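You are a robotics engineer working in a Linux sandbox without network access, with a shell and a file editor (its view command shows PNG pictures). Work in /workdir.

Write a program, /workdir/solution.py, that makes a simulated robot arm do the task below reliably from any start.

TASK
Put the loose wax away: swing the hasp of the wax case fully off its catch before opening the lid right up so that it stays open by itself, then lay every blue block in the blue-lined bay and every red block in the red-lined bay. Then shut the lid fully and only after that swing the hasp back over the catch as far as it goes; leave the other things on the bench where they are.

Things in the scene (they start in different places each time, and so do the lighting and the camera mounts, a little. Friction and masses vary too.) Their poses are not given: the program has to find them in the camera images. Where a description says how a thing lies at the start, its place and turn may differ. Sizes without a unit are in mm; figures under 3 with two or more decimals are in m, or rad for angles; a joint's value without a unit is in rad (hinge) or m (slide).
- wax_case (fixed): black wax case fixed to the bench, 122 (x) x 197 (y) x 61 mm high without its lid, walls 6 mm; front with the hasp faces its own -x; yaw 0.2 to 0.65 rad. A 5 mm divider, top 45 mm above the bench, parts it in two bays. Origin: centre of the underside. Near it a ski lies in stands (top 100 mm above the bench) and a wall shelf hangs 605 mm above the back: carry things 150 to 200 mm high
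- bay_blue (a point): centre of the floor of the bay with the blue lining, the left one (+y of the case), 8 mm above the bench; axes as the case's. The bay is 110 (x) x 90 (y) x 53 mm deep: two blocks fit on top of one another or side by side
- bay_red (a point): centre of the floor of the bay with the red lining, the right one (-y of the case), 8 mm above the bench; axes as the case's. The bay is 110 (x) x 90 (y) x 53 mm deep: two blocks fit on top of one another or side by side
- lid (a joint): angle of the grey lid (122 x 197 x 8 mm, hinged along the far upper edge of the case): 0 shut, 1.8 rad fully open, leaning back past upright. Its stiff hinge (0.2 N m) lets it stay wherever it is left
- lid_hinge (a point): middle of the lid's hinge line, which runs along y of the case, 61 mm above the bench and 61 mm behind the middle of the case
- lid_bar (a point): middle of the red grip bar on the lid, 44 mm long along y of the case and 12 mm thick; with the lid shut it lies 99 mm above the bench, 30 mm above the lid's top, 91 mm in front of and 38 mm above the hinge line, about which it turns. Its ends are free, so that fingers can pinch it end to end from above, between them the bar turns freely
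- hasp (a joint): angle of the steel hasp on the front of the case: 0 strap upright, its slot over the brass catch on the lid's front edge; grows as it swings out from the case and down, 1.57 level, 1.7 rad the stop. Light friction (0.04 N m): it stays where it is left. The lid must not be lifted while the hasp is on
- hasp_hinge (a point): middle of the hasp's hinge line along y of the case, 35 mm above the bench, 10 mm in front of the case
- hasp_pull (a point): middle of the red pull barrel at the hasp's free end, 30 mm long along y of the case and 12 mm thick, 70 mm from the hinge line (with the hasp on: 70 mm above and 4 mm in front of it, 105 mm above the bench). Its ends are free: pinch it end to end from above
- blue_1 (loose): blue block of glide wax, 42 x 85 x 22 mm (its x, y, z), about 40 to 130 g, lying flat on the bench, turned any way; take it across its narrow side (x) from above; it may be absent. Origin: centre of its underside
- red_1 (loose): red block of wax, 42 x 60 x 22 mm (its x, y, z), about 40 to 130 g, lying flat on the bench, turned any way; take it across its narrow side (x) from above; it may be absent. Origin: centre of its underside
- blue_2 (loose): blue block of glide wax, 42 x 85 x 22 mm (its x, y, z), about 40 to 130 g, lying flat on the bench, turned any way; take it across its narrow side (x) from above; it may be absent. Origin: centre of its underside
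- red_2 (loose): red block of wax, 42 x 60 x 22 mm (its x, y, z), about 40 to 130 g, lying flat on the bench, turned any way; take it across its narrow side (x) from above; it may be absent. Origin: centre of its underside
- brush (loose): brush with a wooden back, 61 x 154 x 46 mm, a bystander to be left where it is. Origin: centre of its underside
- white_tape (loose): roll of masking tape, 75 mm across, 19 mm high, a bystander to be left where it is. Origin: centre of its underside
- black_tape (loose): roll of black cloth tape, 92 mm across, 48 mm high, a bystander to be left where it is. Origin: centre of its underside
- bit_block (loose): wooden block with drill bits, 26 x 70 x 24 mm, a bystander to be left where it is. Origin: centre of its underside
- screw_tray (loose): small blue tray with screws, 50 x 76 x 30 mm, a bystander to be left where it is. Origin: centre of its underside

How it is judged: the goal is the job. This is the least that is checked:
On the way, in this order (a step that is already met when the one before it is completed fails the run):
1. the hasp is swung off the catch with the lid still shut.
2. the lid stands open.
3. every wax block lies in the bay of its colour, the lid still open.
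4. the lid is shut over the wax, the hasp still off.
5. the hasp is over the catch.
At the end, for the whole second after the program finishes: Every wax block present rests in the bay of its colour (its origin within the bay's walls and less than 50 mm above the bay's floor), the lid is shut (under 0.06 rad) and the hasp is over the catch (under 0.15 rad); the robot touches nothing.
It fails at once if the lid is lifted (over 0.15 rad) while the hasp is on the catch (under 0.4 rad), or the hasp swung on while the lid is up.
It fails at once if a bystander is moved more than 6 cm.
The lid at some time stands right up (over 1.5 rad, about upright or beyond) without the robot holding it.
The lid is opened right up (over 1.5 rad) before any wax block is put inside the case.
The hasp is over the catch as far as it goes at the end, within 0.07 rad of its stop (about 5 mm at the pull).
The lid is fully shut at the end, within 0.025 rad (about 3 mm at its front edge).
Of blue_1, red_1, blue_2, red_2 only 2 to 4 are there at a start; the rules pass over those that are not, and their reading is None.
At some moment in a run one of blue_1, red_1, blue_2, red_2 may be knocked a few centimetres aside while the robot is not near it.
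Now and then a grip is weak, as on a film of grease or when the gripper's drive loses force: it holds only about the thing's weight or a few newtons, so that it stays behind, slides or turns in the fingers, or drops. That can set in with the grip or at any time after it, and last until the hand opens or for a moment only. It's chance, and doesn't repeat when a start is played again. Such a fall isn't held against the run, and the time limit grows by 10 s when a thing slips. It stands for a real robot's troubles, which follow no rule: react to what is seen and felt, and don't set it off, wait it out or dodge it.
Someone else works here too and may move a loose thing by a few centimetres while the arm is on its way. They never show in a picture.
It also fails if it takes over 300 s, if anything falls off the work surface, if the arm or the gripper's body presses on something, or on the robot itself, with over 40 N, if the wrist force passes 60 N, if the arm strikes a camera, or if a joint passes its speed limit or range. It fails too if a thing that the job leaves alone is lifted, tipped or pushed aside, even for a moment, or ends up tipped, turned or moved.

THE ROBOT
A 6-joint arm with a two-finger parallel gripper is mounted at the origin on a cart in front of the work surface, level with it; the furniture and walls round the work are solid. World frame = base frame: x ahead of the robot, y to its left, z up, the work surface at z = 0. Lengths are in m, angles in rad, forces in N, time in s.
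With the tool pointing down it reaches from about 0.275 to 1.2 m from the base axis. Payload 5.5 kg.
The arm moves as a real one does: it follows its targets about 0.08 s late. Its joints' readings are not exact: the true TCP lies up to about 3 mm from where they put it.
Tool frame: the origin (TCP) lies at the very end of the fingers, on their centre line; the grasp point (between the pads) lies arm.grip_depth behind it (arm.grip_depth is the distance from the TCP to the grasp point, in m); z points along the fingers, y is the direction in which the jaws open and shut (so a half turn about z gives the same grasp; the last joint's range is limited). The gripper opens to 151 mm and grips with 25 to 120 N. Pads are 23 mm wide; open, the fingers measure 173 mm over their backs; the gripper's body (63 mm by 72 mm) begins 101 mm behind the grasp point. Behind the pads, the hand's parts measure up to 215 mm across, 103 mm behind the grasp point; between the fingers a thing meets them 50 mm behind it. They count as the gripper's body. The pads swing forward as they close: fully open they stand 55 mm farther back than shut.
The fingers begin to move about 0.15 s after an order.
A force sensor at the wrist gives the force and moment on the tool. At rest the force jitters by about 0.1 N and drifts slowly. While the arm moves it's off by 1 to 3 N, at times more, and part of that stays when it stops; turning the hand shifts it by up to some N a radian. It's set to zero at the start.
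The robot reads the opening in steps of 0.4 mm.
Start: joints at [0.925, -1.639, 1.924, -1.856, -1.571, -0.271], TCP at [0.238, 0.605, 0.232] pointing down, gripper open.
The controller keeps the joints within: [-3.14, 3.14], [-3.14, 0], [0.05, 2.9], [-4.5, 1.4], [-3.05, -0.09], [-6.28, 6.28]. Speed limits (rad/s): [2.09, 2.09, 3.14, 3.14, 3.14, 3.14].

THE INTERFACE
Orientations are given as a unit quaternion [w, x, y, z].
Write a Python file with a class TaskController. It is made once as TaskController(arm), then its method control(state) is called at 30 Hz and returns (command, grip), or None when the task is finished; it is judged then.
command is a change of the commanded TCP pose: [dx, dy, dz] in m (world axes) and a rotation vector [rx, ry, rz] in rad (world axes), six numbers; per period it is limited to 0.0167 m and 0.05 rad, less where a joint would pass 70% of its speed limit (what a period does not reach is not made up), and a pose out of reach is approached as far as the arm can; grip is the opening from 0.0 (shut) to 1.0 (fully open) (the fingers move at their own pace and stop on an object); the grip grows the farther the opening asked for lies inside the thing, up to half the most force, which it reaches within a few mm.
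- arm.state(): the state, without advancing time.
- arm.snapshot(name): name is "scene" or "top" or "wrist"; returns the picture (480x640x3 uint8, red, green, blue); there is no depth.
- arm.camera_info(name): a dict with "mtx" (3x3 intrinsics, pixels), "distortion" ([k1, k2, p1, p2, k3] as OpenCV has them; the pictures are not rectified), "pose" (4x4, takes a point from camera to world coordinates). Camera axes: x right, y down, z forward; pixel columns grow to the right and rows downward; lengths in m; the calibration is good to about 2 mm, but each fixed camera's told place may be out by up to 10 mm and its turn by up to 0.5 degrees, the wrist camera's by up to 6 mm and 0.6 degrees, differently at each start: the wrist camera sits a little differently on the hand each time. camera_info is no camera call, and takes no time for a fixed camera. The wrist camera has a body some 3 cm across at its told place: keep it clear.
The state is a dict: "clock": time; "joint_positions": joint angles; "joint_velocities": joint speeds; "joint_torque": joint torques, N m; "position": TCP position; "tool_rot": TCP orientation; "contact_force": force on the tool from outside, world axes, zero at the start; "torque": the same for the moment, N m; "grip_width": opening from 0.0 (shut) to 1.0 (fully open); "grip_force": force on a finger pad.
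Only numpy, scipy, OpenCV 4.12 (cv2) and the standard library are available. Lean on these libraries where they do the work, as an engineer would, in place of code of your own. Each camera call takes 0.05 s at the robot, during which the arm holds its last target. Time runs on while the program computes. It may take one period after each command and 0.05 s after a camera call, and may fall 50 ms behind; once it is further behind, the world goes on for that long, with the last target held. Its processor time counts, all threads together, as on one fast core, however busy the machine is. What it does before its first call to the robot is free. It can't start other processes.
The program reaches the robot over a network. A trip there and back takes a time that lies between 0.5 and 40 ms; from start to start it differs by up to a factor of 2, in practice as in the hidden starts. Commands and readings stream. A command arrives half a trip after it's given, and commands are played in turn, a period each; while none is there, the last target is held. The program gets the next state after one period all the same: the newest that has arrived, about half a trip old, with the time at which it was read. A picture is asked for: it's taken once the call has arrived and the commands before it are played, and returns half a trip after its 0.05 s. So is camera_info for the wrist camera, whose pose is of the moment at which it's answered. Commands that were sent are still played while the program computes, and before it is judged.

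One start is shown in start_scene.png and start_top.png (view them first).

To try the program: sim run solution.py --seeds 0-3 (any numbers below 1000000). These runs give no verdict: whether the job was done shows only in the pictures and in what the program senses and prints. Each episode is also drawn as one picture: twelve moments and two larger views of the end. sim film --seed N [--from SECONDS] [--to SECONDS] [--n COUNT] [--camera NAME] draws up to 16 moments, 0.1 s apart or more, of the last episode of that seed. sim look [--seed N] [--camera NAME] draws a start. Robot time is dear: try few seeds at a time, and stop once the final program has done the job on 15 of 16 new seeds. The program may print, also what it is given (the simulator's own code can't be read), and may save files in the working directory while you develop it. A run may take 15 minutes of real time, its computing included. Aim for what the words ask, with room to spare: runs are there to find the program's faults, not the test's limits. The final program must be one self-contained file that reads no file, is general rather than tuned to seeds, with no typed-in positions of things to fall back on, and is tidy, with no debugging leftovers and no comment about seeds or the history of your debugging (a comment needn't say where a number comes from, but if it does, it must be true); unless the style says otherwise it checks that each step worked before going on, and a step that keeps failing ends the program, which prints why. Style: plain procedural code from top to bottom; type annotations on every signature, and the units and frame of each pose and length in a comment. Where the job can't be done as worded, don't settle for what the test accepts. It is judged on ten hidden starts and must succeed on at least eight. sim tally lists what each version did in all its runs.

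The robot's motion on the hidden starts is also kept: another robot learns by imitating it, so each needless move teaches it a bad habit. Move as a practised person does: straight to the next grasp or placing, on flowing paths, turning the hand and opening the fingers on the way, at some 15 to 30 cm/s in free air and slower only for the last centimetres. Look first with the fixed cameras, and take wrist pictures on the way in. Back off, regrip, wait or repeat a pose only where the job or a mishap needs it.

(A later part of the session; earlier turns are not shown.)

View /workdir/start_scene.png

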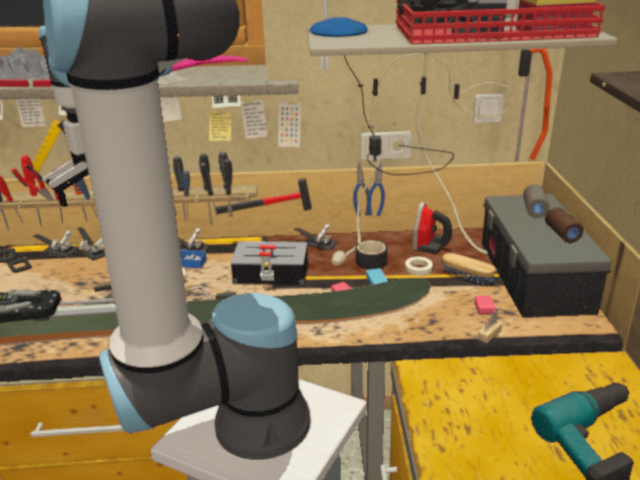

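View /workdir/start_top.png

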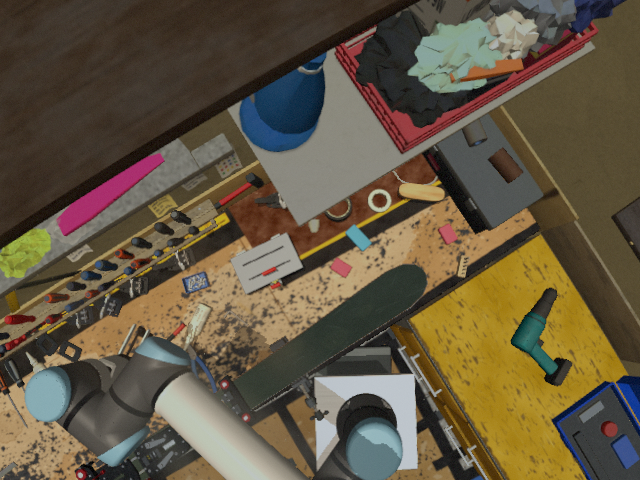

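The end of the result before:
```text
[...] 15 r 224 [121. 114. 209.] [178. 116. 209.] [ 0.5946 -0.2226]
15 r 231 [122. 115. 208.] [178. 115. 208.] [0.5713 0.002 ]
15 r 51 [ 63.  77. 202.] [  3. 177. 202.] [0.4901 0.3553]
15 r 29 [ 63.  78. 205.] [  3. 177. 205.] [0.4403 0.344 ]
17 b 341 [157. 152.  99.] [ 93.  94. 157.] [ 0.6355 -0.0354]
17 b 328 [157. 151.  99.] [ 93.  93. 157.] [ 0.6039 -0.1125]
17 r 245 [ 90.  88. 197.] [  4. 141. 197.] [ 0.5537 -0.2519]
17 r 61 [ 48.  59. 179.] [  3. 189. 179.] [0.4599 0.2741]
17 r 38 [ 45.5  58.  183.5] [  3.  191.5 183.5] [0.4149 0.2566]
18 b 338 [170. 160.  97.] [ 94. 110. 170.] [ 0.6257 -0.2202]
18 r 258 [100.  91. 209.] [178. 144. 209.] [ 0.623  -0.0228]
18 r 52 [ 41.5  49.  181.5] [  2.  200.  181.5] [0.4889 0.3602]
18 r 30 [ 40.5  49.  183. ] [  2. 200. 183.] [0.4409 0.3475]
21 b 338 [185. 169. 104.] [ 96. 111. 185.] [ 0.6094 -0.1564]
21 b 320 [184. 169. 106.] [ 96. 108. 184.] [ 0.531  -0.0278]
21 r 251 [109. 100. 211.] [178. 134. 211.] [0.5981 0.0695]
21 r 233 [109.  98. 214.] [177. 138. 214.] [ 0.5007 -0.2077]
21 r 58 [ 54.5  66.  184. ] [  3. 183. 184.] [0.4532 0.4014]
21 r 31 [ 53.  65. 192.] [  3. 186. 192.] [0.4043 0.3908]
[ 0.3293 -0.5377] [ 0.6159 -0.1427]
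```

```bash
cd /workdir; head -9 g.py > t.py; cat >> t.py <<'E'
def uv(p):
    p=(p[0]+p[1])/2;return np.array([.871*p[0]+.491*p[1],-.491*p[0]+.871*p[1],p[2]])
for n,s,t in [('lowshelf',(592,140),(487,1268)),('hammer',(604,337),(520,1322)),('screwdr',(445,282),(365,1392)),('rackend',(513,352),(440,1375)),('clamp',(655,427),(572,1350)),('cab',(527,100),(468,1235))]:
    r=tri(s,t);print(n,uv(r),np.linalg.norm(r[0]-r[1]))
E
python3 t.py
cat > clear.py <<'E'
"""offline clearance of the arm (approximate UR10e capsules) from the two shelves"""
import numpy as np
from scipy.optimize import least_squares
from scipy.spatial.transform import Rotation as Ro
a=[0,-.6127,-.57155,0,0,0];d=[.1807,0,0,.17415,.11985,.11655];al=[np.pi/2,0,0,np.pi/2,-np.pi/2,0]
def fk(q):
    T=np.diag([-1.,-1,1,1]);o=[]
    for i in range(6):
        c,s,ca,sa=np.cos(q[i]),np.sin(q[i]),np.cos(al[i]),np.sin(al[i])
        T=T@np.array([[c,-s*ca,s*sa,a[i]*c],[s,c*ca,-c*sa,a[i]*s],[0,sa,ca,d[i]],[0,0,0,1]]);o.append(T)
    return o
def ik(p,R):
    def f(q):
        T=fk(q)[5];return np.r_[T[:3,3]+.2825*T[:3,2]-p,T[:3,2]-R[:,2],q[5]]
    return least_squares(f,[.2,-1.64,1.92,-1.85,-1.57,0]).x
def clear(q):
    F=fk(q);P=[T[:3,3] for T in F];n=F[2][:3,2];z4=F[3][:3,2];z5=F[4][:3,2]
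    caps=[(P[1]+.039*n,P[2]+.039*n,.046),(P[2]+.025*n,P[3],.05),(P[3]-.03*z4,P[4],.046),(P[4]-.01*z5,P[5],.046)]
    o=[]
    for lo,hi in [((.548,-.85,.605),(.9,-.127,.62)),((.76,-.12,.42),(.9,.9,.45))]:
        m=1
        for A,B,r in caps:
            X=np.linspace(A,B,40)@np.array([[.871,-.491,0],[.491,.871,0],[0,0,1]])
            m=min(m,np.linalg.norm(X-np.clip(X,lo,hi),axis=1).min()-r)
        o.append(m)
    return np.array(o)
if __name__=='__main__':
  for c in [(.52,.275,.2),(.52,.275,.65),(.495,.325,.43),(.52,.375,.65),(.52,.33,.2)]:
    print(c)
    for x,z,t in [(.112,.133,0),(.112,.15,0),(.105,.19,0),(.07,.19,0),(.112,.133,-.08),(.105,.19,-.08),(.105,.19,-.15),(0,.15,0)]:
        R=(Ro.from_euler('ZY',[c[2],t])*Ro.from_euler('x',np.pi)).as_matrix()
        print('  ',x,z,t,(clear(ik([c[0]+x*np.cos(c[2]),c[1]+x*np.sin(c[2]),z],R))*1000).round())
E
python3 clear.py
```

```text
lowshelf [ 0.792  -0.0923  0.4807] 0.005938601341652751
hammer [ 0.8089 -0.095   0.1879] 0.00034924477295118935
screwdr [0.7974 0.1262 0.2876] 0.00148103092589403
rackend [0.8016 0.0408 0.174 ] 0.0008409430326700887
clamp [ 0.7692 -0.1551  0.0544] 0.018805571929228385
cab [ 0.8092 -0.0497  0.5352] 0.0777498092009072
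(0.52, 0.275, 0.2)
   0.112 0.133 0 [23. 20.]
   0.112 0.15 0 [ 6. 20.]
   0.105 0.19 0 [-30.  30.]
   0.07 0.19 0 [ 0. 62.]
   0.112 0.133 -0.08 [42. 41.]
   0.105 0.19 -0.08 [ 2. 50.]
   0.105 0.19 -0.15 [31. 68.]
   0 0.15 0 [ 74. 126.]
(0.52, 0.275, 0.65)
   0.112 0.133 0 [24. 15.]
   0.112 0.15 0 [ 7. 15.]
   0.105 0.19 0 [-28.  26.]
   0.07 0.19 0 [ 0. 59.]
   0.112 0.133 -0.08 [41. 38.]
   0.105 0.19 -0.08 [ 1. 47.]
   0.105 0.19 -0.15 [30. 66.]
   0 0.15 0 [ 74. 126.]
(0.495, 0.325, 0.43)
   0.112 0.133 0 [31. 12.]
   0.112 0.15 0 [17. 12.]
   0.105 0.19 0 [-10.  22.]
   0.07 0.19 0 [ 7. 56.]
   0.112 0.133 -0.08 [46. 34.]
   0.105 0.19 -0.08 [ 9. 44.]
   0.105 0.19 -0.15 [34. 62.]
   0 0.15 0 [ 81. 123.]
(0.52, 0.375, 0.65)
   0.112 0.133 0 [ 58. -34.]
   0.112 0.15 0 [ 47. -34.]
   0.105 0.19 0 [ 31. -17.]
   0.07 0.19 0 [28. 12.]
   0.112 0.133 -0.08 [ 63. -11.]
   0.105 0.19 -0.08 [31.  1.]
   0.105 0.19 -0.15 [33. 18.]
   0 0.15 0 [55. 77.]
(0.52, 0.33, 0.2)
   0.112 0.133 0 [18. -7.]
   0.112 0.15 0 [ 6. -7.]
   0.105 0.19 0 [-30.   4.]
   0.07 0.19 0 [-17.  36.]
   0.112 0.133 -0.08 [36. 14.]
   0.105 0.19 -0.08 [-13.  24.]
   0.105 0.19 -0.15 [13. 41.]
   0 0.15 0 [59. 99.]
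```

```bash
cd /workdir; cat > cal.py <<'E'
import numpy as np,cv2,pickle,glob
from scipy.ndimage import map_coordinates
np.set_printoptions(precision=2,suppress=True)
# mean sub-pixel outline of the fingertips over the free start pictures
def edge(g,p,d):
    t=np.arange(-10,10,.1);v=map_coordinates(g,[p[1]+t*d[1],p[0]+t*d[0]],order=1)
    k=np.argmax(v>v[:15].mean()+14)
    if k==0 or k>175:return np.nan
    h=(v[:15].mean()+v[k+15])/2
    return t[np.argmax(v>h)]
P=[((213,292),(1,0)),((215,312),(1,0)),((200,283),(0,-1)),((210,283),(0,-1)),((186,292),(-1,0)),((177,302),(-1,0)),((487,292),(-1,0)),((485,312),(-1,0)),((492,281),(0,-1)),((503,281),(0,-1)),((522,292),(1,0))]
E=np.array([[edge(cv2.imread(f'looks/wrist_{s}.png').max(2).astype(float),*p) for p in P] for s in range(24)])
print(E)
o=pickle.load(open(sorted(glob.glob('d/probe*'))[0],'rb'));c=o['wrist'][1]
from scipy.spatial.transform import Rotation as Ro
T=np.eye(4);T[:3,:3]=Ro.from_quat(o['st']['tool_rot'],scalar_first=True).as_matrix();T[:3,3]=o['st']['position'];M=np.linalg.inv(T)@c['pose']
for (p,d),e in zip(P,np.nanmean(E,0)):
    uv=np.array(p)+e*np.array(d);r=M[:3,:3]@np.r_[cv2.undistortPoints(uv[None,None].astype(float),c['mtx'],c['distortion'])[0,0],1]
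    print(uv,[(M[:3,3]+r*(z-M[2,3])/r[2])*1000 for z in(-.055,-.058)])
E
python3 cal.py
```

```text
[[ 0.8  0.4  1.2  0.8  0.3 -0.3 -0.1  1.2  1.4  2.2  nan]
 [-8.6 -8.4  2.9 -3.9  nan  nan  nan  nan  3.8 -1.9  nan]
 [ 1.9  1.3  2.6  2.  -0.3  0.5  2.5  3.9 -2.4 -0.5  nan]
 [-2.4 -2.5  7.4 -4.7  nan  nan  1.7  2.8  5.5  6.3  8.3]
 [ 2.2  nan  nan  nan  nan  nan  nan  nan  nan  nan  nan]
 [ 3.2  nan  nan  nan  nan  nan  3.6  nan  nan  nan  nan]
 [-0.6 -0.7  4.9  4.6  5.6  6.7 -3.3 -2.1 -1.7  nan  nan]
 [-4.7 -4.6  5.   nan  nan  nan  5.2  6.5  5.4  5.8  nan]
 [-4.9 -4.6  4.5  nan  nan  nan  nan  6.6  nan  nan -2.7]
 [ 2.6  2.9  8.3  7.8  6.1  5.6 -2.4 -0.7  4.3  6.5  nan]
 [-6.4 -5.6  2.2 -3.2  nan  nan  nan  nan  nan  nan -9.2]
 [ 4.4  4.4  2.7  1.1 -3.2 -3.1  1.5  2.6 -1.6 -0.   nan]
 [-4.6 -4.6  8.   nan  nan  nan  1.7  2.9  6.8  7.8  nan]
 [ 3.5  3.3  7.7  6.4  3.7  4.6  2.2 -1.9 -1.7  5.9  nan]
 [ 0.8  0.3  3.7  3.3  3.1  2.8  0.8  2.6  2.3  3.   nan]
 [ nan -5.  -8.2 -3.1  nan  nan  nan  nan  8.1  nan -2.5]
 [-4.2 -4.6  0.7  nan  5.6  6.7  1.8  3.5 -2.4 -0.4 -4.6]
 [-4.6 -6.4  nan -8.6  nan  nan  1.4  0.8  nan  nan  nan]
 [-1.6 -1.6  0.7 -5.4  2.5  2.7 -2.2 -0.3 -2.6  nan -2.4]
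 [-6.4 -6.4  5.5  2.   nan  nan  nan  nan  nan  nan -5.6]
 [-2.  -1.8  7.  -3.8  nan  nan  1.7  3.   5.4  6.3  nan]
 [-0.7 -2.6  nan  3.1  nan  nan  1.4 -0.2  nan  nan  nan]
 [ 2.   2.3  6.1  5.7  3.8  3.7  4.1  5.5  4.7  nan  3.6]
 [-2.4 -2.6  3.4 -7.1  6.4  7.5 -2.4  1.6 -0.2  0.8  nan]]
[211.58 292.  ] [array([  0.21, -75.72, -55.  ]), array([  1.64, -74.63, -58.  ])]
[212.86 312.  ] [array([-12.34, -76.27, -55.  ]), array([-10.7 , -75.18, -58.  ])]
[200.   279.19] [array([  7.97, -81.38, -55.  ]), array([  9.25, -80.2 , -58.  ])]
[210.   283.17] [array([  5.59, -76.05, -55.  ]), array([  6.92, -74.96, -58.  ])]
[182.95 292.  ] [array([  0.14, -91.94, -55.  ]), array([  1.57, -90.56, -58.  ])]
[173.6 302. ] [array([ -6.12, -98.12, -55.  ]), array([ -4.58, -96.64, -58.  ])]
[485.93 292.  ] [array([  0.08,  78.32, -55.  ]), array([  1.51,  76.67, -58.  ])]
[482.87 312.  ] [array([-12.53,  78.51, -55.  ]), array([-10.88,  76.86, -58.  ])]
[492.   278.94] [array([  8.03,  80.52, -55.  ]), array([  9.32,  78.84, -58.  ])]
[503.   277.78] [array([  8.7 ,  86.66, -55.  ]), array([  9.98,  84.86, -58.  ])]
[520.11 292.  ] [array([ -0.04,  98.06, -55.  ]), array([  1.39,  96.06, -58.  ])]
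```

```bash
cd /workdir; cat > solution.py <<'E'
"""Put the wax away: hasp off, lid up, blocks into their bays, lid down, hasp on.

Units are m, rad, s and N throughout. The frames:
  world  the robot's base: x ahead, y left, z up, the bench at z = 0
  case   centre of the case's underside: x to its back, y to the blue bay, z up
  tool   the TCP: x to the wrist camera's side, y along the jaws, z along the fingers
A "place" is [x, y, z, yaw] of an upright thing's own frame in the world (m, rad).
A "pose" is [x, y, z, yaw, lean] of the TCP in the world (m, rad): the fingers point
down, the tool's x has the heading yaw, and lean tips the wrist back from that heading.

Whatever takes robot time is a generator that yields one command per control period.
"""
from dataclasses import dataclass, field
from itertools import product
from typing import Any, Callable, Generator, Optional, Sequence

import cv2
import numpy as np
from scipy.ndimage import map_coordinates
from scipy.optimize import least_squares
from scipy.spatial.transform import Rotation

Array = np.ndarray
Command = tuple[Array, float]
Steps = Generator[Command, None, Any]

# The hand
PERIOD = 1 / 30           # s
SNAPSHOT_TIME = 0.05      # s
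FULL_OPENING = 0.151      # m
LINK = 0.080              # m, radius on which the pads swing
FINGER = (0.023, 0.011)   # m, a fingertip along tool x and y
SQUEEZE = 0.006           # m, how far inside a thing the opening is asked for
# Outline of the open +y fingertip as the wrist camera sees it (m, tool frame).
FINGERTIP = np.array([[-0.011, 0.0757, -0.058], [0.0085, 0.0757, -0.058],
                      [0.0092, 0.0855, -0.058], [-0.0030, 0.0980, -0.058]])

# Motion
FAST, EASY, SLOW = 0.28, 0.16, 0.04   # m/s: in free air, near things, at a touch
ACCELERATION = 0.9        # m/s^2
TURN_LEVER = 0.2          # m of path that one rad of turning counts for
BUMP = 10.0               # N, a change of force that means contact
# The wrist tops out 0.455 m above the TCP, so this passes over the ski and under the shelf.
TRAVEL_Z = 0.132          # m, world z of the TCP
LOOK_Z = 0.080            # m, TCP above a block's underside for the wrist picture
OVER_LID_Z = 0.200        # m, world z of the TCP when it crosses the open lid
OVER_LID_LEAN = 0.22      # rad, keeps the wrist in front of the shelves at that height
TRIES = 4                 # per step

# The case and the wax
CASE_SIZE = (0.122, 0.197, 0.061)                                    # m, case frame
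CASE_YAWS = (0.2, 0.65)                                              # rad, world
BAYS = {"blue": (0.0, 0.0475, 0.008), "red": (0.0, -0.0475, 0.008)}  # m, case frame
BAY_SIZE = (0.110, 0.090)                                            # m, case x and y
# A block's own frame here: centre of its underside, x along its long side.
BLOCK_SIZES = {"blue": (0.085, 0.042, 0.022), "red": (0.060, 0.042, 0.022)}  # m
BLOCK_GAP = 0.009         # m, between each open pad and a block
TIP_Z = 0.002             # m, TCP above the underside of a gripped block
REACH = (0.3, 0.8)        # m from the base axis, the ring in which things are looked for
HANDLE_RADIUS = 0.006     # m
HANDLE_GAP = 0.011        # m, between each open pad and a handle's end
HANDLE_DEPTH = 0.015      # m, from the TCP back to a pinched handle's axis


@dataclass(frozen=True)
class Flap:
    """The hasp or the lid: it turns about a line along case y and has a red handle."""
    name: str
    hinge: tuple[float, float, float]   # m, case frame
    lever: tuple[float, float, float]   # m, case frame, hinge to handle when shut
    sense: float                        # +1 if it opens about case +y
    length: float                       # m, of the handle
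    stop: float                         # rad, end of its range
    opened: float                       # rad, the angle it is opened to
    enough: float                       # rad, the least that counts as open
    lean: float                         # rad, of the hand at the opened angle


HASP = Flap("hasp", (-0.071, 0.0, 0.035), (-0.004, 0.0, 0.070), -1.0, 0.030, 1.7, 1.52, 1.3, 0.0)
LID = Flap("lid", (0.061, 0.0, 0.061), (-0.091, 0.0, 0.038), 1.0, 0.044, 1.8, 1.71, 1.58, 0.07)


@dataclass(eq=False)
class Block:
    colour: str
    place: Array             # m and rad, world
    size: Sequence[float]    # m, length, width and height as it lies


@dataclass
class View:
    """A picture with the camera that took it."""
    hsv: Array
    mtx: Array
    distortion: Array
    frame: Array             # 4x4, camera to world, m


@dataclass
class Robot:
    arm: Any
    state: dict
    pose: Array              # commanded so far; m and rad, world
    opening: float = FULL_OPENING   # m, commanded
    speed: float = 0.0       # m/s, commanded along the path
    mount: Array = field(default_factory=lambda: np.eye(4))   # wrist camera to tool, m


class Failure(Exception):
    """A step that cannot be made to work."""


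# ---------------------------------------------------------------- geometry

def to_world(place: Array, points: Any) -> Array:
    """Points (m) from the frame of a place to the world."""
    c, s = np.cos(place[3]), np.sin(place[3])
    return np.asarray(points) @ np.array([[c, s, 0], [-s, c, 0], [0, 0, 1]]) + place[:3]


def to_local(place: Array, points: Array) -> Array:
    """Points (m) from the world to the frame of a place."""
    return to_world(np.array([0, 0, 0, -place[3]]), points - place[:3])


def nearest_yaw(yaw: float, to: float) -> float:
    """Of the headings half a turn apart, the one nearest `to` (rad)."""
    return to + (yaw - to + np.pi / 2) % np.pi - np.pi / 2


def at_height(pose: Array, z: float) -> Array:
    """The same pose at world height z (m)."""
    return np.r_[pose[:2], z, pose[3:]]


def tool_rotation(pose: Array) -> Rotation:
    return Rotation.from_euler("ZYX", [pose[3], -pose[4], np.pi])


def tool_frame(state: dict) -> Array:
    """4x4, tool to world (m), as the joints tell it."""
    frame = np.eye(4)
    frame[:3, :3] = Rotation.from_quat(state["tool_rot"], scalar_first=True).as_matrix()
    frame[:3, 3] = state["position"]
    return frame


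def box_corners(place: Array, size: Sequence[float]) -> Array:
    """Corners (m, world) of a box that stands on a place."""
    return to_world(place, np.array(list(product((-0.5, 0.5), (-0.5, 0.5), (0, 1)))) * size)


def handle_centre(flap: Flap, angle: float) -> Array:
    """Middle of the handle (m, case frame) at a joint angle (rad)."""
    c, s = np.cos(angle), np.sin(flap.sense * angle)
    return flap.hinge + np.array([[c, 0, s], [0, 1, 0], [-s, 0, c]]) @ flap.lever


def handle_rims(case: Array, flap: Flap, angle: float) -> Array:
    """Points (m, world) round both ends of the handle."""
    turn = np.linspace(0, 4 * np.pi, 32, endpoint=False)
    rims = np.c_[HANDLE_RADIUS * np.cos(turn), np.repeat([-0.5, 0.5], 16) * flap.length,
                 HANDLE_RADIUS * np.sin(turn)]
    return to_world(case, handle_centre(flap, angle) + rims)


def pinch_pose(case: Array, flap: Flap, angle: float) -> Array:
    """The pose (m and rad, world) in which the pads hold the handle at a joint angle."""
    lean = flap.lean * angle / flap.opened
    tip = handle_centre(flap, angle) + HANDLE_DEPTH * np.array([np.sin(lean), 0, -np.cos(lean)])
    return np.r_[to_world(case, tip), case[3], lean]


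# ---------------------------------------------------------------- seeing

def look(robot: Robot, camera: str) -> View:
    """Take a picture; the wrist camera's frame is that of the moment of exposure."""
    before = robot.state
    picture = robot.arm.snapshot(camera)
    after = robot.arm.state()
    info = robot.cameras[camera]
    frame = info["pose"]
    if camera == "wrist":
        share = 1 - SNAPSHOT_TIME / max(after["clock"] - before["clock"], SNAPSHOT_TIME)
        frame = ((1 - share) * tool_frame(before) + share * tool_frame(after)) @ robot.mount
    return View(cv2.cvtColor(picture, cv2.COLOR_RGB2HSV), info["mtx"], info["distortion"], frame)


def project(view: View, points: Array) -> Array:
    """Pixels of points (m, world)."""
    seen = (points - view.frame[:3, 3]) @ view.frame[:3, :3]
    return cv2.projectPoints(seen, np.zeros(3), np.zeros(3), view.mtx, view.distortion)[0][:, 0]


def on_plane(view: View, pixels: Array, z: float) -> Array:
    """Points (m, world) at height z that show at the pixels."""
    flat = cv2.undistortPoints(pixels.reshape(-1, 1, 2).astype(float), view.mtx, view.distortion)
    rays = np.c_[flat[:, 0], np.ones(len(flat))] @ view.frame[:3, :3].T
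    return view.frame[:3, 3] + rays * (z - view.frame[2, 3]) / rays[:, 2:]


def colour_mask(view: View, colour: str) -> Array:
    """Pixels of blue wax, red wax or a red handle."""
    ranges = {"blue": [((84, 55, 50), (103, 175, 255))],
              "red": [((166, 75, 60), (180, 180, 255)), ((0, 75, 90), (3, 165, 255))],
              "handle": [((172, 135, 60), (180, 255, 255)), ((0, 135, 90), (5, 255, 255))]}
    mask = np.bitwise_or.reduce([cv2.inRange(view.hsv, *bounds) for bounds in ranges[colour]])
    return cv2.medianBlur(mask, 3)
E
cat > probe.py <<'E'
import pickle,time
E
echo ok
```

```text
ok
```

```bash
cd /workdir; tail -3 solution.py; sed -i 's/^    state: dict$/    state: dict\n    cameras: dict            # camera_info by name/' solution.py; cat >> solution.py <<'E'


def blobs(view: View, mask: Array, z: float, areas: tuple[float, float]) -> list[Array]:
    """Outlines (pixels) of the patches in reach whose area (m^2) at height z (m) is in range."""
    found = []
    for contour in cv2.findContours(mask, cv2.RETR_EXTERNAL, cv2.CHAIN_APPROX_NONE)[0]:
        if len(contour) >= 12:
            points = on_plane(view, contour, z)[:, :2].astype(np.float32)
            if (areas[0] < cv2.contourArea(points) < areas[1]
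                    and REACH[0] < np.linalg.norm(points.mean(0)) < REACH[1]):
                found.append(contour[:, 0])
    return found


def silhouette(view: View, corners: Array) -> Array:
    """Polygon (pixels) round a convex body given by its corners (m, world)."""
    return cv2.convexHull(project(view, corners).astype(np.float32))[:, 0].astype(float)


def outside(polygon: Array, pixels: Array) -> Array:
    """How far the far side of each pixel lies outside a convex polygon (pixels, signed)."""
    sides = np.roll(polygon, -1, 0) - polygon
    normals = sides[:, ::-1] * (1, -1) / np.linalg.norm(sides, axis=1, keepdims=True)
    return (pixels @ normals.T - (polygon * normals).sum(1)).max(1) + 0.5


def solve(misfit: Callable[[Array], Array], guess: Array) -> Array:
    """Robust fit of lengths (m) and a last angle (rad) to misfits in pixels."""
    unit = np.r_[np.full(len(guess) - 1, 0.003), 0.1]
    fit = least_squares(lambda x: misfit(guess + (x - 1) * unit), np.ones(len(guess)), loss="cauchy",
                        diff_step=0.01, xtol=0.005, ftol=0.001, max_nfev=15)
    return guess + (fit.x - 1) * unit


def calibrate_wrist(robot: Robot) -> None:
    """Shift the wrist camera's mount until the open black fingertips show where they are."""
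    view = look(robot, "wrist")
    view.frame = robot.mount
    brightness = cv2.GaussianBlur(np.log(view.hsv[..., 2] + np.float32(60)), (0, 0), 1.0)
    edge = np.vstack([np.linspace(a, b, 6)[1:-1] for a, b in zip(FINGERTIP, FINGERTIP[1:])])
    out = np.cross(np.repeat(np.diff(FINGERTIP, axis=0), 4, 0), (0, 0, 1))
    out *= 0.0008 / np.linalg.norm(out, axis=1, keepdims=True)
    probes = np.stack([edge + out, edge - out])                        # m, tool frame
    probes = np.hstack([probes, probes * (1, -1, 1)])
    shift = np.zeros(3)                                                # m, tool frame
    for step, count in ((0.0018, 4), (0.0005, 2)):
        shifts = shift + step * np.array(list(product(range(-count, count + 1), repeat=3)))
        pixels = project(view, (probes - shifts[:, None, None]).reshape(-1, 3))
        seen = map_coordinates(brightness, pixels.T[::-1], order=1).reshape(len(shifts), 2, -1)
        shift = shifts[np.argmax((seen[:, 0] - seen[:, 1]).sum(1))]
    robot.mount[:3, 3] += shift


def find_case(view: View) -> Array:
    """Place (m and rad, world) of the shut case, from its two red handles."""
    edges = blobs(view, colour_mask(view, "handle"), 0.102, (0.6e-4, 9e-4))
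    fits = []
    for bar, pull in product(edges, repeat=2):
        bar_at = on_plane(view, bar, handle_centre(LID, 0)[2]).mean(0)
        apart = bar_at - on_plane(view, pull, handle_centre(HASP, 0)[2]).mean(0)
        yaw = np.arctan2(apart[1], apart[0])
        if abs(np.linalg.norm(apart) - 0.045) > 0.01 or abs(yaw - np.clip(yaw, *CASE_YAWS)) > 0.2:
            continue

        def misfit(x: Array) -> Array:
            return np.concatenate([outside(silhouette(view, handle_rims(np.insert(x, 2, 0), flap, 0)), edge)
                                   for flap, edge in ((LID, bar), (HASP, pull))])

        best = solve(misfit, np.r_[to_world(np.r_[bar_at, yaw], -handle_centre(LID, 0))[:2], yaw])
        fits.append((np.abs(misfit(best)).mean(), np.insert(best, 2, 0)))
    if not fits:
        raise Failure("the case's two red handles are not to be seen")
    return min(fits, key=lambda fit: fit[0])[1]


def find_angle(view: View, case: Array, flap: Flap) -> Optional[float]:
    """The joint angle (rad) at which the wrist picture shows the handle, if it does."""
    edges = blobs(view, colour_mask(view, "handle"), 0.1, (1e-4, 16e-4))
    fits = []
    for angle in np.arange(0, flap.stop + 0.01, 0.02):
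        polygon = silhouette(view, handle_rims(case, flap, angle))
        fits += [(np.abs(outside(polygon, edge)).mean(), angle) for edge in edges]
    misfit, angle = min(fits, default=(np.inf, None))
    return angle if misfit < 2.5 else None


def fit_block(view: View, patch: Array, edge: Array, colour: str, size: Sequence[float],
              raised: bool) -> Block:
    """Fit a block to a patch's pixels and outline, on the bench or, if raised, at any height."""
    points = on_plane(view, patch, 0.7 * size[2])
    cell, guesses = 0.003, []                                          # m
    for yaw in np.arange(12) * np.pi / 12:
        middle = np.r_[points.mean(0)[:2], 0, yaw]
        cells = np.clip(np.round(to_local(middle, points)[:, :2] / cell).astype(int) + 40, 0, 80)
        grid = np.bincount(cells @ (81, 1), minlength=81 * 81).reshape(81, 81).astype(np.float32)
        covered = cv2.blur(cv2.blur(grid, (int(size[1] / cell) | 1, int(size[0] / cell) | 1)), (3, 3))
        _, most, _, (column, row) = cv2.minMaxLoc(covered)
        guesses.append((most, *to_world(middle, [(row - 40) * cell, (column - 40) * cell, 0]), yaw))
    place = np.array(max(guesses)[1:])
    free = np.eye(4)[[0, 1, 2, 3] if raised else [0, 1, 3]]
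    place = solve(lambda x: outside(silhouette(view, box_corners(x @ free, size)), edge), free @ place) @ free
    polygon = silhouette(view, box_corners(place, size))
    perimeter = np.abs(np.roll(polygon, -1, 0) - polygon).max(1).sum()
    match = np.sum(np.abs(outside(polygon, edge)) < 1.5) / perimeter
    return Block(colour, place, size, match if place[2] > -0.01 else 0.0)


def find_blocks(view: View, case: Array, colour: str, tumbled: bool = False) -> list[Block]:
    """The blocks of a colour outside their own bay; tumbled ones may lie on any face or thing."""
    mask = colour_mask(view, colour)
    length, width, height = size = BLOCK_SIZES[colour]
    rim = np.r_[to_world(case, BAYS[colour])[:2], CASE_SIZE[2], case[3]]
    mouth = silhouette(view, box_corners(rim, np.r_[np.add(BAY_SIZE, 0.012), 0]))
    found = []
    for edge in blobs(view, mask, height, (0.3 * length * width, 3.2 * length * width)):
        if np.mean(outside(mouth, edge) < 0) > 0.95:
            continue
        patch = cv2.findNonZero(cv2.fillPoly(np.zeros_like(mask), [edge]))[:, 0]
        whole = len(patch)
        while len(patch) > 0.3 * whole:                                # two blocks may touch
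            fits = [fit_block(view, patch, edge, colour, size, False)]
            if tumbled and fits[0].match < CLEAR_MATCH:
                fits += [fit_block(view, patch, edge, colour, lying, True)
                         for lying in (size, (length, height, width), (width, height, length))]
            block = max(fits, key=lambda fit: fit.match)
            if block.match < FAINT_MATCH:
                break
            found.append(block)
            polygon = silhouette(view, box_corners(block.place, block.size))
            patch, edge = patch[outside(polygon, patch) > 1.5], edge[outside(polygon, edge) > 1.5]
    return found


def track_blocks(view: View, case: Array, blocks: list[Block], wanted: Optional[Block] = None) -> bool:
    """Update the blocks that show clearly, and the wanted one if it shows at all; tells if it does."""
    seen = False
    for colour in [wanted.colour] if wanted else {block.colour for block in blocks}:
        known = [block for block in blocks if block.colour == colour]
        found = find_blocks(view, case, colour, wanted is not None and wanted.tries > 0)
        if found:
            distances = cdist([block.place[:2] for block in known], [block.place[:2] for block in found])
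            for i, j in zip(*linear_sum_assignment(np.sqrt(distances))):
                block, fit = known[i], found[j]
                if block is wanted or (fit.match > CLEAR_MATCH and distances[i, j] < 0.08):
                    block.place, block.size, block.match = fit.place, fit.size, fit.match
                    seen = seen or block is wanted
    return seen


# ---------------------------------------------------------------- moving

def opening(robot: Robot) -> float:
    """The measured gap between the pads (m)."""
    return robot.state["grip_width"] * FULL_OPENING


def holding(robot: Robot) -> bool:
    """Whether something keeps the fingers from closing as far as they are told."""
    return opening(robot) > robot.opening + SQUEEZE / 3


def step(robot: Robot, pose: Array) -> Steps:
    """Command a pose (m and rad, world) for one period."""
    turn = (tool_rotation(pose) * tool_rotation(robot.pose).inv()).as_rotvec()
    change, robot.pose = np.r_[pose[:3] - robot.pose[:3], turn], pose
    yield change, robot.opening / FULL_OPENING


def give_way(force: Array) -> Array:
    """The change of pose (m, world) by which the hand yields to a force (N) in one period."""
    size = max(np.linalg.norm(force), 1e-6)
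    return np.r_[force / size * np.clip((size - 3.0) * 1e-5, 0, 4e-4), 0, 0]


def rounded(poses: list[Array]) -> Array:
    """A polyline of poses (m and rad, world) with its corners rounded off."""
    path = [poses[0]]
    t = np.linspace(0, 1, 12)[:, None]
    for i in range(1, len(poses) - 1):
        legs = []
        for j in (i - 1, i + 1):
            leg = poses[j] - poses[i]
            share = 1.0 if j in (0, len(poses) - 1) else 0.5
            legs.append(leg * min(share, CORNER / max(np.linalg.norm(leg[:3]), 1e-6)))
        path += list(poses[i] + (1 - t) ** 2 * legs[0] + t ** 2 * legs[1])
    return np.array(path + [poses[-1]])


def glide(robot: Robot, poses: list[Array], speed: float, end_speed: float = 0.0,
          held: bool = False, hinged: bool = False) -> Steps:
    """Flow past the poses (m and rad, world) to the last one, at up to a speed (m/s).

    Returns "arrived", "bumped" on contact, or "lost" when a held thing leaves the fingers.
    On a hinged thing the hand yields to forces across its path.
    """
    path = rounded([robot.pose] + poses)
    legs = np.diff(path, axis=0) * (1, 1, 1, TURN_LEVER, TURN_LEVER)
    along = np.r_[0, np.cumsum(np.linalg.norm(legs, axis=1))]          # m
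    done, yielded, usual = 0.0, np.zeros(5), robot.state["contact_force"]
    while done < along[-1] - 1e-6:
        braking = np.sqrt(end_speed ** 2 + 2 * ACCELERATION * (along[-1] - done))
        robot.speed = min(speed, robot.speed + ACCELERATION * PERIOD, braking)
        done += robot.speed * PERIOD
        pose = np.array([np.interp(done, along, column) for column in path.T]) + yielded
        heading = (pose - robot.pose)[:3]
        heading /= max(np.linalg.norm(heading), 1e-9)
        yield from step(robot, pose)
        force = robot.state["contact_force"] - usual
        lost = held and not holding(robot)
        if lost or -force @ heading > BUMP or np.linalg.norm(np.cross(force, heading)) > 3 * BUMP:
            robot.speed = 0.0
            return "lost" if lost else "bumped"
        if hinged:
            yielded += give_way(force - heading * (force @ heading))
    robot.speed = min(robot.speed, end_speed)
    return "arrived"


def travel(robot: Robot, poses: list[Array], end_speed: float = 0.0, held: bool = False) -> Steps:
    """Glide through free air (m and rad, world; m/s); returns False if a held thing is lost."""
    outcome = yield from glide(robot, poses, FAST, end_speed, held)
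    if outcome == "bumped":
        yield from ease_off(robot)
        raise Failure("the hand met something in what should be free air")
    return outcome == "arrived"


def ease_off(robot: Robot) -> Steps:
    """After a contact, take the target back to where the hand really is."""
    here = np.r_[robot.state["position"], robot.pose[3:]]
    count = int(np.linalg.norm(here - robot.pose) / 0.015) + 1
    for pose in np.linspace(robot.pose, here, count + 1)[1:]:
        yield from step(robot, pose)


def grip(robot: Robot, width: float) -> Steps:
    """Close on a thing of a width (m), centring on it; returns whether it is between the pads."""
    robot.opening = width - SQUEEZE
    jaws = tool_rotation(robot.pose).apply((0, 1, 0))
    usual, gaps = robot.state["contact_force"], []
    while len(gaps) < 10 or (np.ptp(gaps[-3:]) > 0.0005 and len(gaps) < 60):
        push = jaws * ((robot.state["contact_force"] - usual) @ jaws)
        yield from step(robot, robot.pose + give_way(push))
        gaps.append(opening(robot))
    return holding(robot) and opening(robot) < width + 0.005


def release(robot: Robot, width: float) -> Steps:
    """Open to a width (m), waiting only until the pads have let go."""
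    robot.opening, free = width, min(opening(robot) + 0.005, width - 0.001)
    for _ in range(60):
        yield from step(robot, robot.pose)
        if opening(robot) > free:
            return
    raise Failure("the fingers do not open")


# ---------------------------------------------------------------- hasp and lid

def over_lid(case: Array) -> list[Array]:
    """Poses (m and rad, world) that lead from behind the open lid over its edge to the bays."""
    return [np.r_[to_world(case, (x, 0, OVER_LID_Z)), case[3], OVER_LID_LEAN] for x in (0.118, 0.03)]


def hop(robot: Robot, goal: Array) -> list[Array]:
    """Poses (m and rad, world) of a low arch from the hand to above a handle."""
    z = max(robot.pose[2], goal[2]) + 0.03
    return [at_height(robot.pose, z), at_height(goal, z)]


def swing(robot: Robot, case: Array, flap: Flap, angle: float, goal: float) -> Steps:
    """Lead the pinched handle from an angle to the goal (rad); zero means up against the stop."""
    def arc(start: float, end: float) -> list[Array]:
        offset = robot.pose - pinch_pose(case, flap, start)
        return [pinch_pose(case, flap, a) + offset for a in np.linspace(start, end, 16)[1:]]

    if goal > 0:
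        return (yield from glide(robot, arc(angle, goal), EASY, held=True, hinged=True)) == "arrived"
    near = min(angle, 0.1)
    if (yield from glide(robot, arc(angle, near), EASY, SLOW, held=True, hinged=True)) != "arrived":
        return False
    outcome = yield from glide(robot, arc(near, -0.12), SLOW, held=True, hinged=True)
    yield from ease_off(robot)
    return outcome == "bumped"


def move_flap(robot: Robot, case: Array, flap: Flap, angle: float, goal: float,
              way: Optional[list[Array]] = None) -> Steps:
    """Turn a flap from an angle to the goal (rad) and let go; returns the angle it stays at.

    The hand comes by a way of poses (m and rad, world), or else by a hop.
    """
    for _ in range(TRIES):
        robot.opening = flap.length + 2 * HANDLE_GAP
        pinch = pinch_pose(case, flap, angle)
        yield from travel(robot, (hop(robot, pinch) if way is None else way) + [pinch])
        swung = (yield from grip(robot, flap.length)) and (yield from swing(robot, case, flap, angle, goal))
        yield from release(robot, flap.length + 2 * HANDLE_GAP)
        angle, way = find_angle(look(robot, "wrist"), case, flap), None
        if angle is None:
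            raise Failure(f"the {flap.name}'s handle is not to be seen")
        if angle > flap.enough if goal > 0 else swung and angle < 0.13:
            return angle
        print(f"The {flap.name} stayed at {angle:.2f} rad.")
    raise Failure(f"the {flap.name} does not {'open' if goal > 0 else 'shut'}")


# ---------------------------------------------------------------- the wax

def finger_room(block: Block, blocks: list[Block], case: Array, shift: float = 0.0) -> float:
    """Least gap (m) from the open fingers, shifted (m) along the block, to the case or other wax."""
    reach = block.size[1] / 2 + BLOCK_GAP + FINGER[1]
    tips = to_world(block.place, [(shift + x * FINGER[0], y * (reach - inward), 0) for x, y, inward
                                  in product(np.linspace(-0.5, 0.5, 5), (-1, 1), (0, FINGER[1]))])
    boxes = [(other.place, other.size) for other in blocks if other is not block] + [(case, CASE_SIZE)]
    return min((np.abs(to_local(place, tips)) - np.divide(size, 2))[:, :2].max(1).min()
               for place, size in boxes)


def grasp_pose(block: Block, blocks: list[Block], case: Array, heading: float) -> Array:
    """The pose (m and rad, world) for gripping a block: as central as its neighbours allow."""
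    shift = max(np.linspace(-0.25, 0.25, 11) * block.size[0],
                key=lambda shift: min(finger_room(block, blocks, case, shift), ROOM) - 0.2 * abs(shift))
    return np.r_[to_world(block.place, (shift, 0, TIP_Z)), nearest_yaw(block.place[3], heading), 0]


def approach(robot: Robot, case: Array, block: Block, blocks: list[Block], way: list[Array]) -> Steps:
    """Come down above a block by a way of poses; returns the grasp pose (m and rad, world)."""
    grasp = grasp_pose(block, blocks, case, case[3])
    z = max(TRAVEL_Z, block.place[2] + block.size[2] + 0.01)
    above = at_height(grasp, min(z, block.place[2] + block.size[2] + LOOK_Z))
    robot.opening = BLOCK_SIZES[block.colour][1] + 2 * BLOCK_GAP
    yield from travel(robot, way + [at_height(grasp, z), above], SLOW)
    if not track_blocks(look(robot, "wrist"), case, blocks, block):
        raise Failure(f"the wrist camera does not see the {block.colour} block")
    return grasp_pose(block, blocks, case, robot.pose[3])


def descend(robot: Robot, block: Block, pose: Array) -> Steps:
    """Line up while above a block and lower the fingers round it to a pose (m and rad, world)."""
    top = block.place[2] + block.size[2]
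    way = [at_height(pose, (robot.pose[2] + top) / 2), at_height(pose, top + 0.008)]
    if ((yield from glide(robot, way, FAST, CAREFUL)) == "arrived"
            and (yield from glide(robot, [pose], CAREFUL)) == "arrived"):
        return True
    yield from ease_off(robot)
    return robot.pose[2] < top - 0.012


def topple(robot: Robot, block: Block, grasp: Array) -> Steps:
    """Tip over a block that has landed on a narrow face, with one pad of the wide open hand."""
    yield from release(robot, 0.1)
    side = 1 if to_local(grasp, np.zeros(3))[1] < 0 else -1
    poses = [np.r_[to_world(grasp, (0, side * y, block.size[2] - 0.03)), grasp[3:]] for y in (0.03, 0.062)]
    if (yield from descend(robot, block, poses[0])):
        yield from glide(robot, poses[1:], CAREFUL)


def lay(robot: Robot, case: Array, block: Block, layer: int) -> Steps:
    """Carry the gripped block to its bay and set it on so many others; returns if all went well."""
    hold = to_local(robot.pose, block.place[:3])                       # m, from the TCP, upright axes
    rest = np.add(BAYS[block.colour], (-hold[0], 0, layer * block.size[2] - hold[2]))
    pose = np.r_[to_world(case, rest), case[3], 0]
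    way = [at_height(robot.pose, TRAVEL_Z), at_height(pose, TRAVEL_Z), at_height(pose, CASE_SIZE[2] + 0.015)]
    if not (yield from travel(robot, way, EASY, held=True)):
        return False
    outcome = yield from glide(robot, [at_height(pose, pose[2] + 0.012)], EASY, CAREFUL, held=True)
    if outcome == "arrived":
        outcome = yield from glide(robot, [pose], CAREFUL, held=True)
    if outcome == "bumped":
        yield from ease_off(robot)
    yield from release(robot, block.size[1] + 0.008)
    return outcome != "lost" and robot.pose[2] < pose[2] + 0.01


def stow(robot: Robot, case: Array, block: Block, blocks: list[Block], layer: int, way: list[Array]) -> Steps:
    """Put a block into its bay, setting out by a way of poses (m and rad, world)."""
    while block.tries < TRIES:
        grasp = yield from approach(robot, case, block, blocks, way)
        laid = False
        if block.size != BLOCK_SIZES[block.colour]:
            yield from topple(robot, block, grasp)
        elif (yield from descend(robot, block, grasp)) and (yield from grip(robot, block.size[1])):
            laid = yield from lay(robot, case, block, layer)
        block.tries += 1
        block.place = robot.pose[:4].copy()
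        if not laid:
            yield from release(robot, BLOCK_SIZES[block.colour][1] + 2 * BLOCK_GAP)
            yield from travel(robot, [at_height(robot.pose, max(robot.pose[2], CASE_SIZE[2] + 0.02))])
        if not track_blocks(look(robot, "wrist"), case, blocks, block):
            if np.linalg.norm((to_local(case, robot.pose[:3]) - BAYS[block.colour])[:2]) < 0.06:
                return
            if not track_blocks(look(robot, "top"), case, blocks, block):
                raise Failure(f"a {block.colour} block slipped and is not to be seen")
        print(f"The {block.colour} block is not in its bay yet.")
        way = [at_height(robot.pose, TRAVEL_Z)]
    raise Failure(f"a {block.colour} block does not get into its bay")


# ---------------------------------------------------------------- the job

def put_wax_away(robot: Robot) -> Steps:
    # Look over the bench.
    top = look(robot, "top")
    case = find_case(top)
    blocks = [block for colour in BAYS for block in find_blocks(top, case, colour)]
    if not blocks:
        raise Failure("no wax is to be seen")
    calibrate_wrist(robot)

    # Come down to the hasp, measuring the case closely on the way in.
    pinch = pinch_pose(case, HASP, 0)
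    robot.opening = HASP.length + 2 * HANDLE_GAP
    yield from travel(robot, [at_height(pinch, pinch[2] + 0.08), at_height(pinch, pinch[2] + 0.045)], SLOW)
    case = find_case(look(robot, "wrist"))
    pinch = pinch_pose(case, HASP, 0)

    # Open the case.
    hasp = yield from move_flap(robot, case, HASP, 0, HASP.opened, [at_height(pinch, pinch[2] + 0.035)])
    lid = yield from move_flap(robot, case, LID, 0, LID.opened)

    # Stow the wax, nearest first unless a neighbour is in the fingers' way.
    way = over_lid(case) + [np.r_[to_world(case, (-0.02, -0.04, TRAVEL_Z)), case[3], 0]]
    layers = dict.fromkeys(BAYS, 0)
    while blocks:
        track_blocks(look(robot, "top"), case, blocks)
        block = max(blocks, key=lambda block: (min(finger_room(block, blocks, case), ROOM),
                                               -np.linalg.norm((block.place - case)[:2])))
        yield from stow(robot, case, block, blocks, layers[block.colour], way)
        blocks.remove(block)
        layers[block.colour] += 1
        way = [at_height(robot.pose, TRAVEL_Z)]

    # Shut the case and lift the hand clear.
    yield from move_flap(robot, case, LID, lid, 0, way + over_lid(case)[::-1])
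    yield from move_flap(robot, case, HASP, hasp, 0)
    yield from travel(robot, [at_height(robot.pose, TRAVEL_Z + 0.01)])


class TaskController:
    def __init__(self, arm: Any) -> None:
        cv2.setNumThreads(1)
        state = arm.state()
        tool = tool_frame(state)
        cameras = {name: arm.camera_info(name) for name in ("top", "wrist")}
        self.robot = Robot(arm, state, cameras, np.r_[tool[:3, 3], np.arctan2(tool[1, 0], tool[0, 0]), 0],
                           mount=np.linalg.inv(tool) @ cameras["wrist"]["pose"])
        self.steps = put_wax_away(self.robot)

    def control(self, state: dict) -> Optional[Command]:
        self.robot.state = state
        try:
            return next(self.steps, None)
        except Failure as failure:
            print(f"Giving up: {failure}.")
            return None
E
python3 - <<'E'
s=open('/workdir/solution.py').read()
def r(a,b):
    global s
    assert a in s,a
    s=s.replace(a,b)
r("import least_squares\n","import least_squares, linear_sum_assignment\nfrom scipy.spatial.distance import cdist\n")
r("FAST, EASY, SLOW = 0.28, 0.16, 0.04   # m/s: in free air, near things, at a touch\n","FAST = 0.28               # m/s in free air\nEASY = 0.15               # m/s with a flap in hand or inside the case\nCAREFUL = 0.07            # m/s for the last centimetres\nSLOW = 0.025              # m/s up to a stop or into a picture\nCORNER = 0.05             # m, how far from a path's corner its rounding begins\n")
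r("LOOK_Z = 0.080            # m, TCP above a block's underside for the wrist picture","LOOK_Z = 0.055            # m, TCP above a block's top for the wrist picture")
r("TIP_Z =","ROOM = 0.004              # m, wanted between a finger and a neighbouring block\nCLEAR_MATCH = 0.8         # share of a block's outline that fits when it is in plain view\nFAINT_MATCH = 0.35        # the least share that still counts as a block\nTIP_Z =")
r("height as it lies\n","height as it lies\n    match: float             # share of its outline that the picture bore out\n    tries: int = 0           # how often the hand has been at it\n")
r("    return cv2.projectPoints(seen, np.zeros(3), np.zeros(3), view.mtx, view.distortion)[0][:, 0]","""    flat = seen[:, :2] / seen[:, 2:]
    radial = np.polyval(np.r_[view.distortion[[4, 1, 0]], 1], (flat ** 2).sum(1, keepdims=True))
    return flat * radial @ view.mtx[:2, :2].T + view.mtx[:2, 2]""")
open('/workdir/solution.py','w').write(s)
E
cat > off.py <<'E'
import pickle,glob,time
from solution import *
import solution as S
np.set_printoptions(precision=4,suppress=True);cv2.setNumThreads(1)
o=pickle.load(open(sorted(glob.glob('d/probe*'))[0],'rb'))
class A:
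    def state(s):return o['st']
    def camera_info(s,n):return o[n][1]
    def snapshot(s,n):return cv2.imread(f'looks/{n}_{s.k}.png')[...,::-1].copy()
sh=[];ims=[]
for k in range(len(glob.glob('looks/top*'))):
    a=A();a.k=k;r=TaskController(a).robot;m=r.mount.copy()
    t=time.process_time();v=look(r,'top')
    try:c=find_case(v)
    except Failure as e: print(k,e);continue
    b=[x for col in BAYS for x in find_blocks(v,c,col)];t1=time.process_time();calibrate_wrist(r);sh.append((r.mount-m)[:3,3]*1000)
    print(k,c,sh[-1],[(x.colour[0],round(float(x.match),2))+((x.place,) if x.match<.7 else ()) for x in b],'%.3f %.3f'%(t1-t,time.process_time()-t1))
    v=look(r,'wrist');v.frame=r.mount;i=cv2.resize(cv2.imread(f'looks/wrist_{k}.png'),None,fx=3,fy=3)
    for sg in(1,-1):cv2.polylines(i,[(project(v,FINGERTIP*(1,sg,1))*3+1.5).astype(int)],False,(0,255,0))
    ims.append(np.hstack([i[795:975,480:690],i[795:975,1410:1620]]))
print(np.mean(sh,0),np.std(sh,0))
cv2.imwrite('d/b.png',np.vstack([np.hstack(ims[k:k+4]) for k in range(0,20,4)]))
E
python3 off.py
```

View /workdir/d/b.png

```text
              "handle": [((172, 135, 60), (180, 255, 255)), ((0, 135, 90), (5, 255, 255))]}
    mask = np.bitwise_or.reduce([cv2.inRange(view.hsv, *bounds) for bounds in ranges[colour]])
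    return cv2.medianBlur(mask, 3)
Traceback (most recent call last):
  File "/workdir/off.py", line 16, in <module>
    b=[x for col in BAYS for x in find_blocks(v,c,col)];t1=time.process_time();calibrate_wrist(r);sh.append((r.mount-m)[:3,3]*1000)
                                  ~~~~~~~~~~~^^^^^^^^^
  File "/workdir/solution.py", line 339, in find_blocks
    patch = cv2.findNonZero(cv2.fillPoly(np.zeros_like(mask), [edge]))[:, 0]
                            ~~~~~~~~~~~~^^^^^^^^^^^^^^^^^^^^^^^^^^^^^
cv2.error: OpenCV(4.12.0) :-1: error: (-5:Bad argument) in function 'fillPoly'
> Overload resolution failed:
>  - fillPoly() missing required argument 'color' (pos 3)
>  - fillPoly() missing required argument 'color' (pos 3)
```

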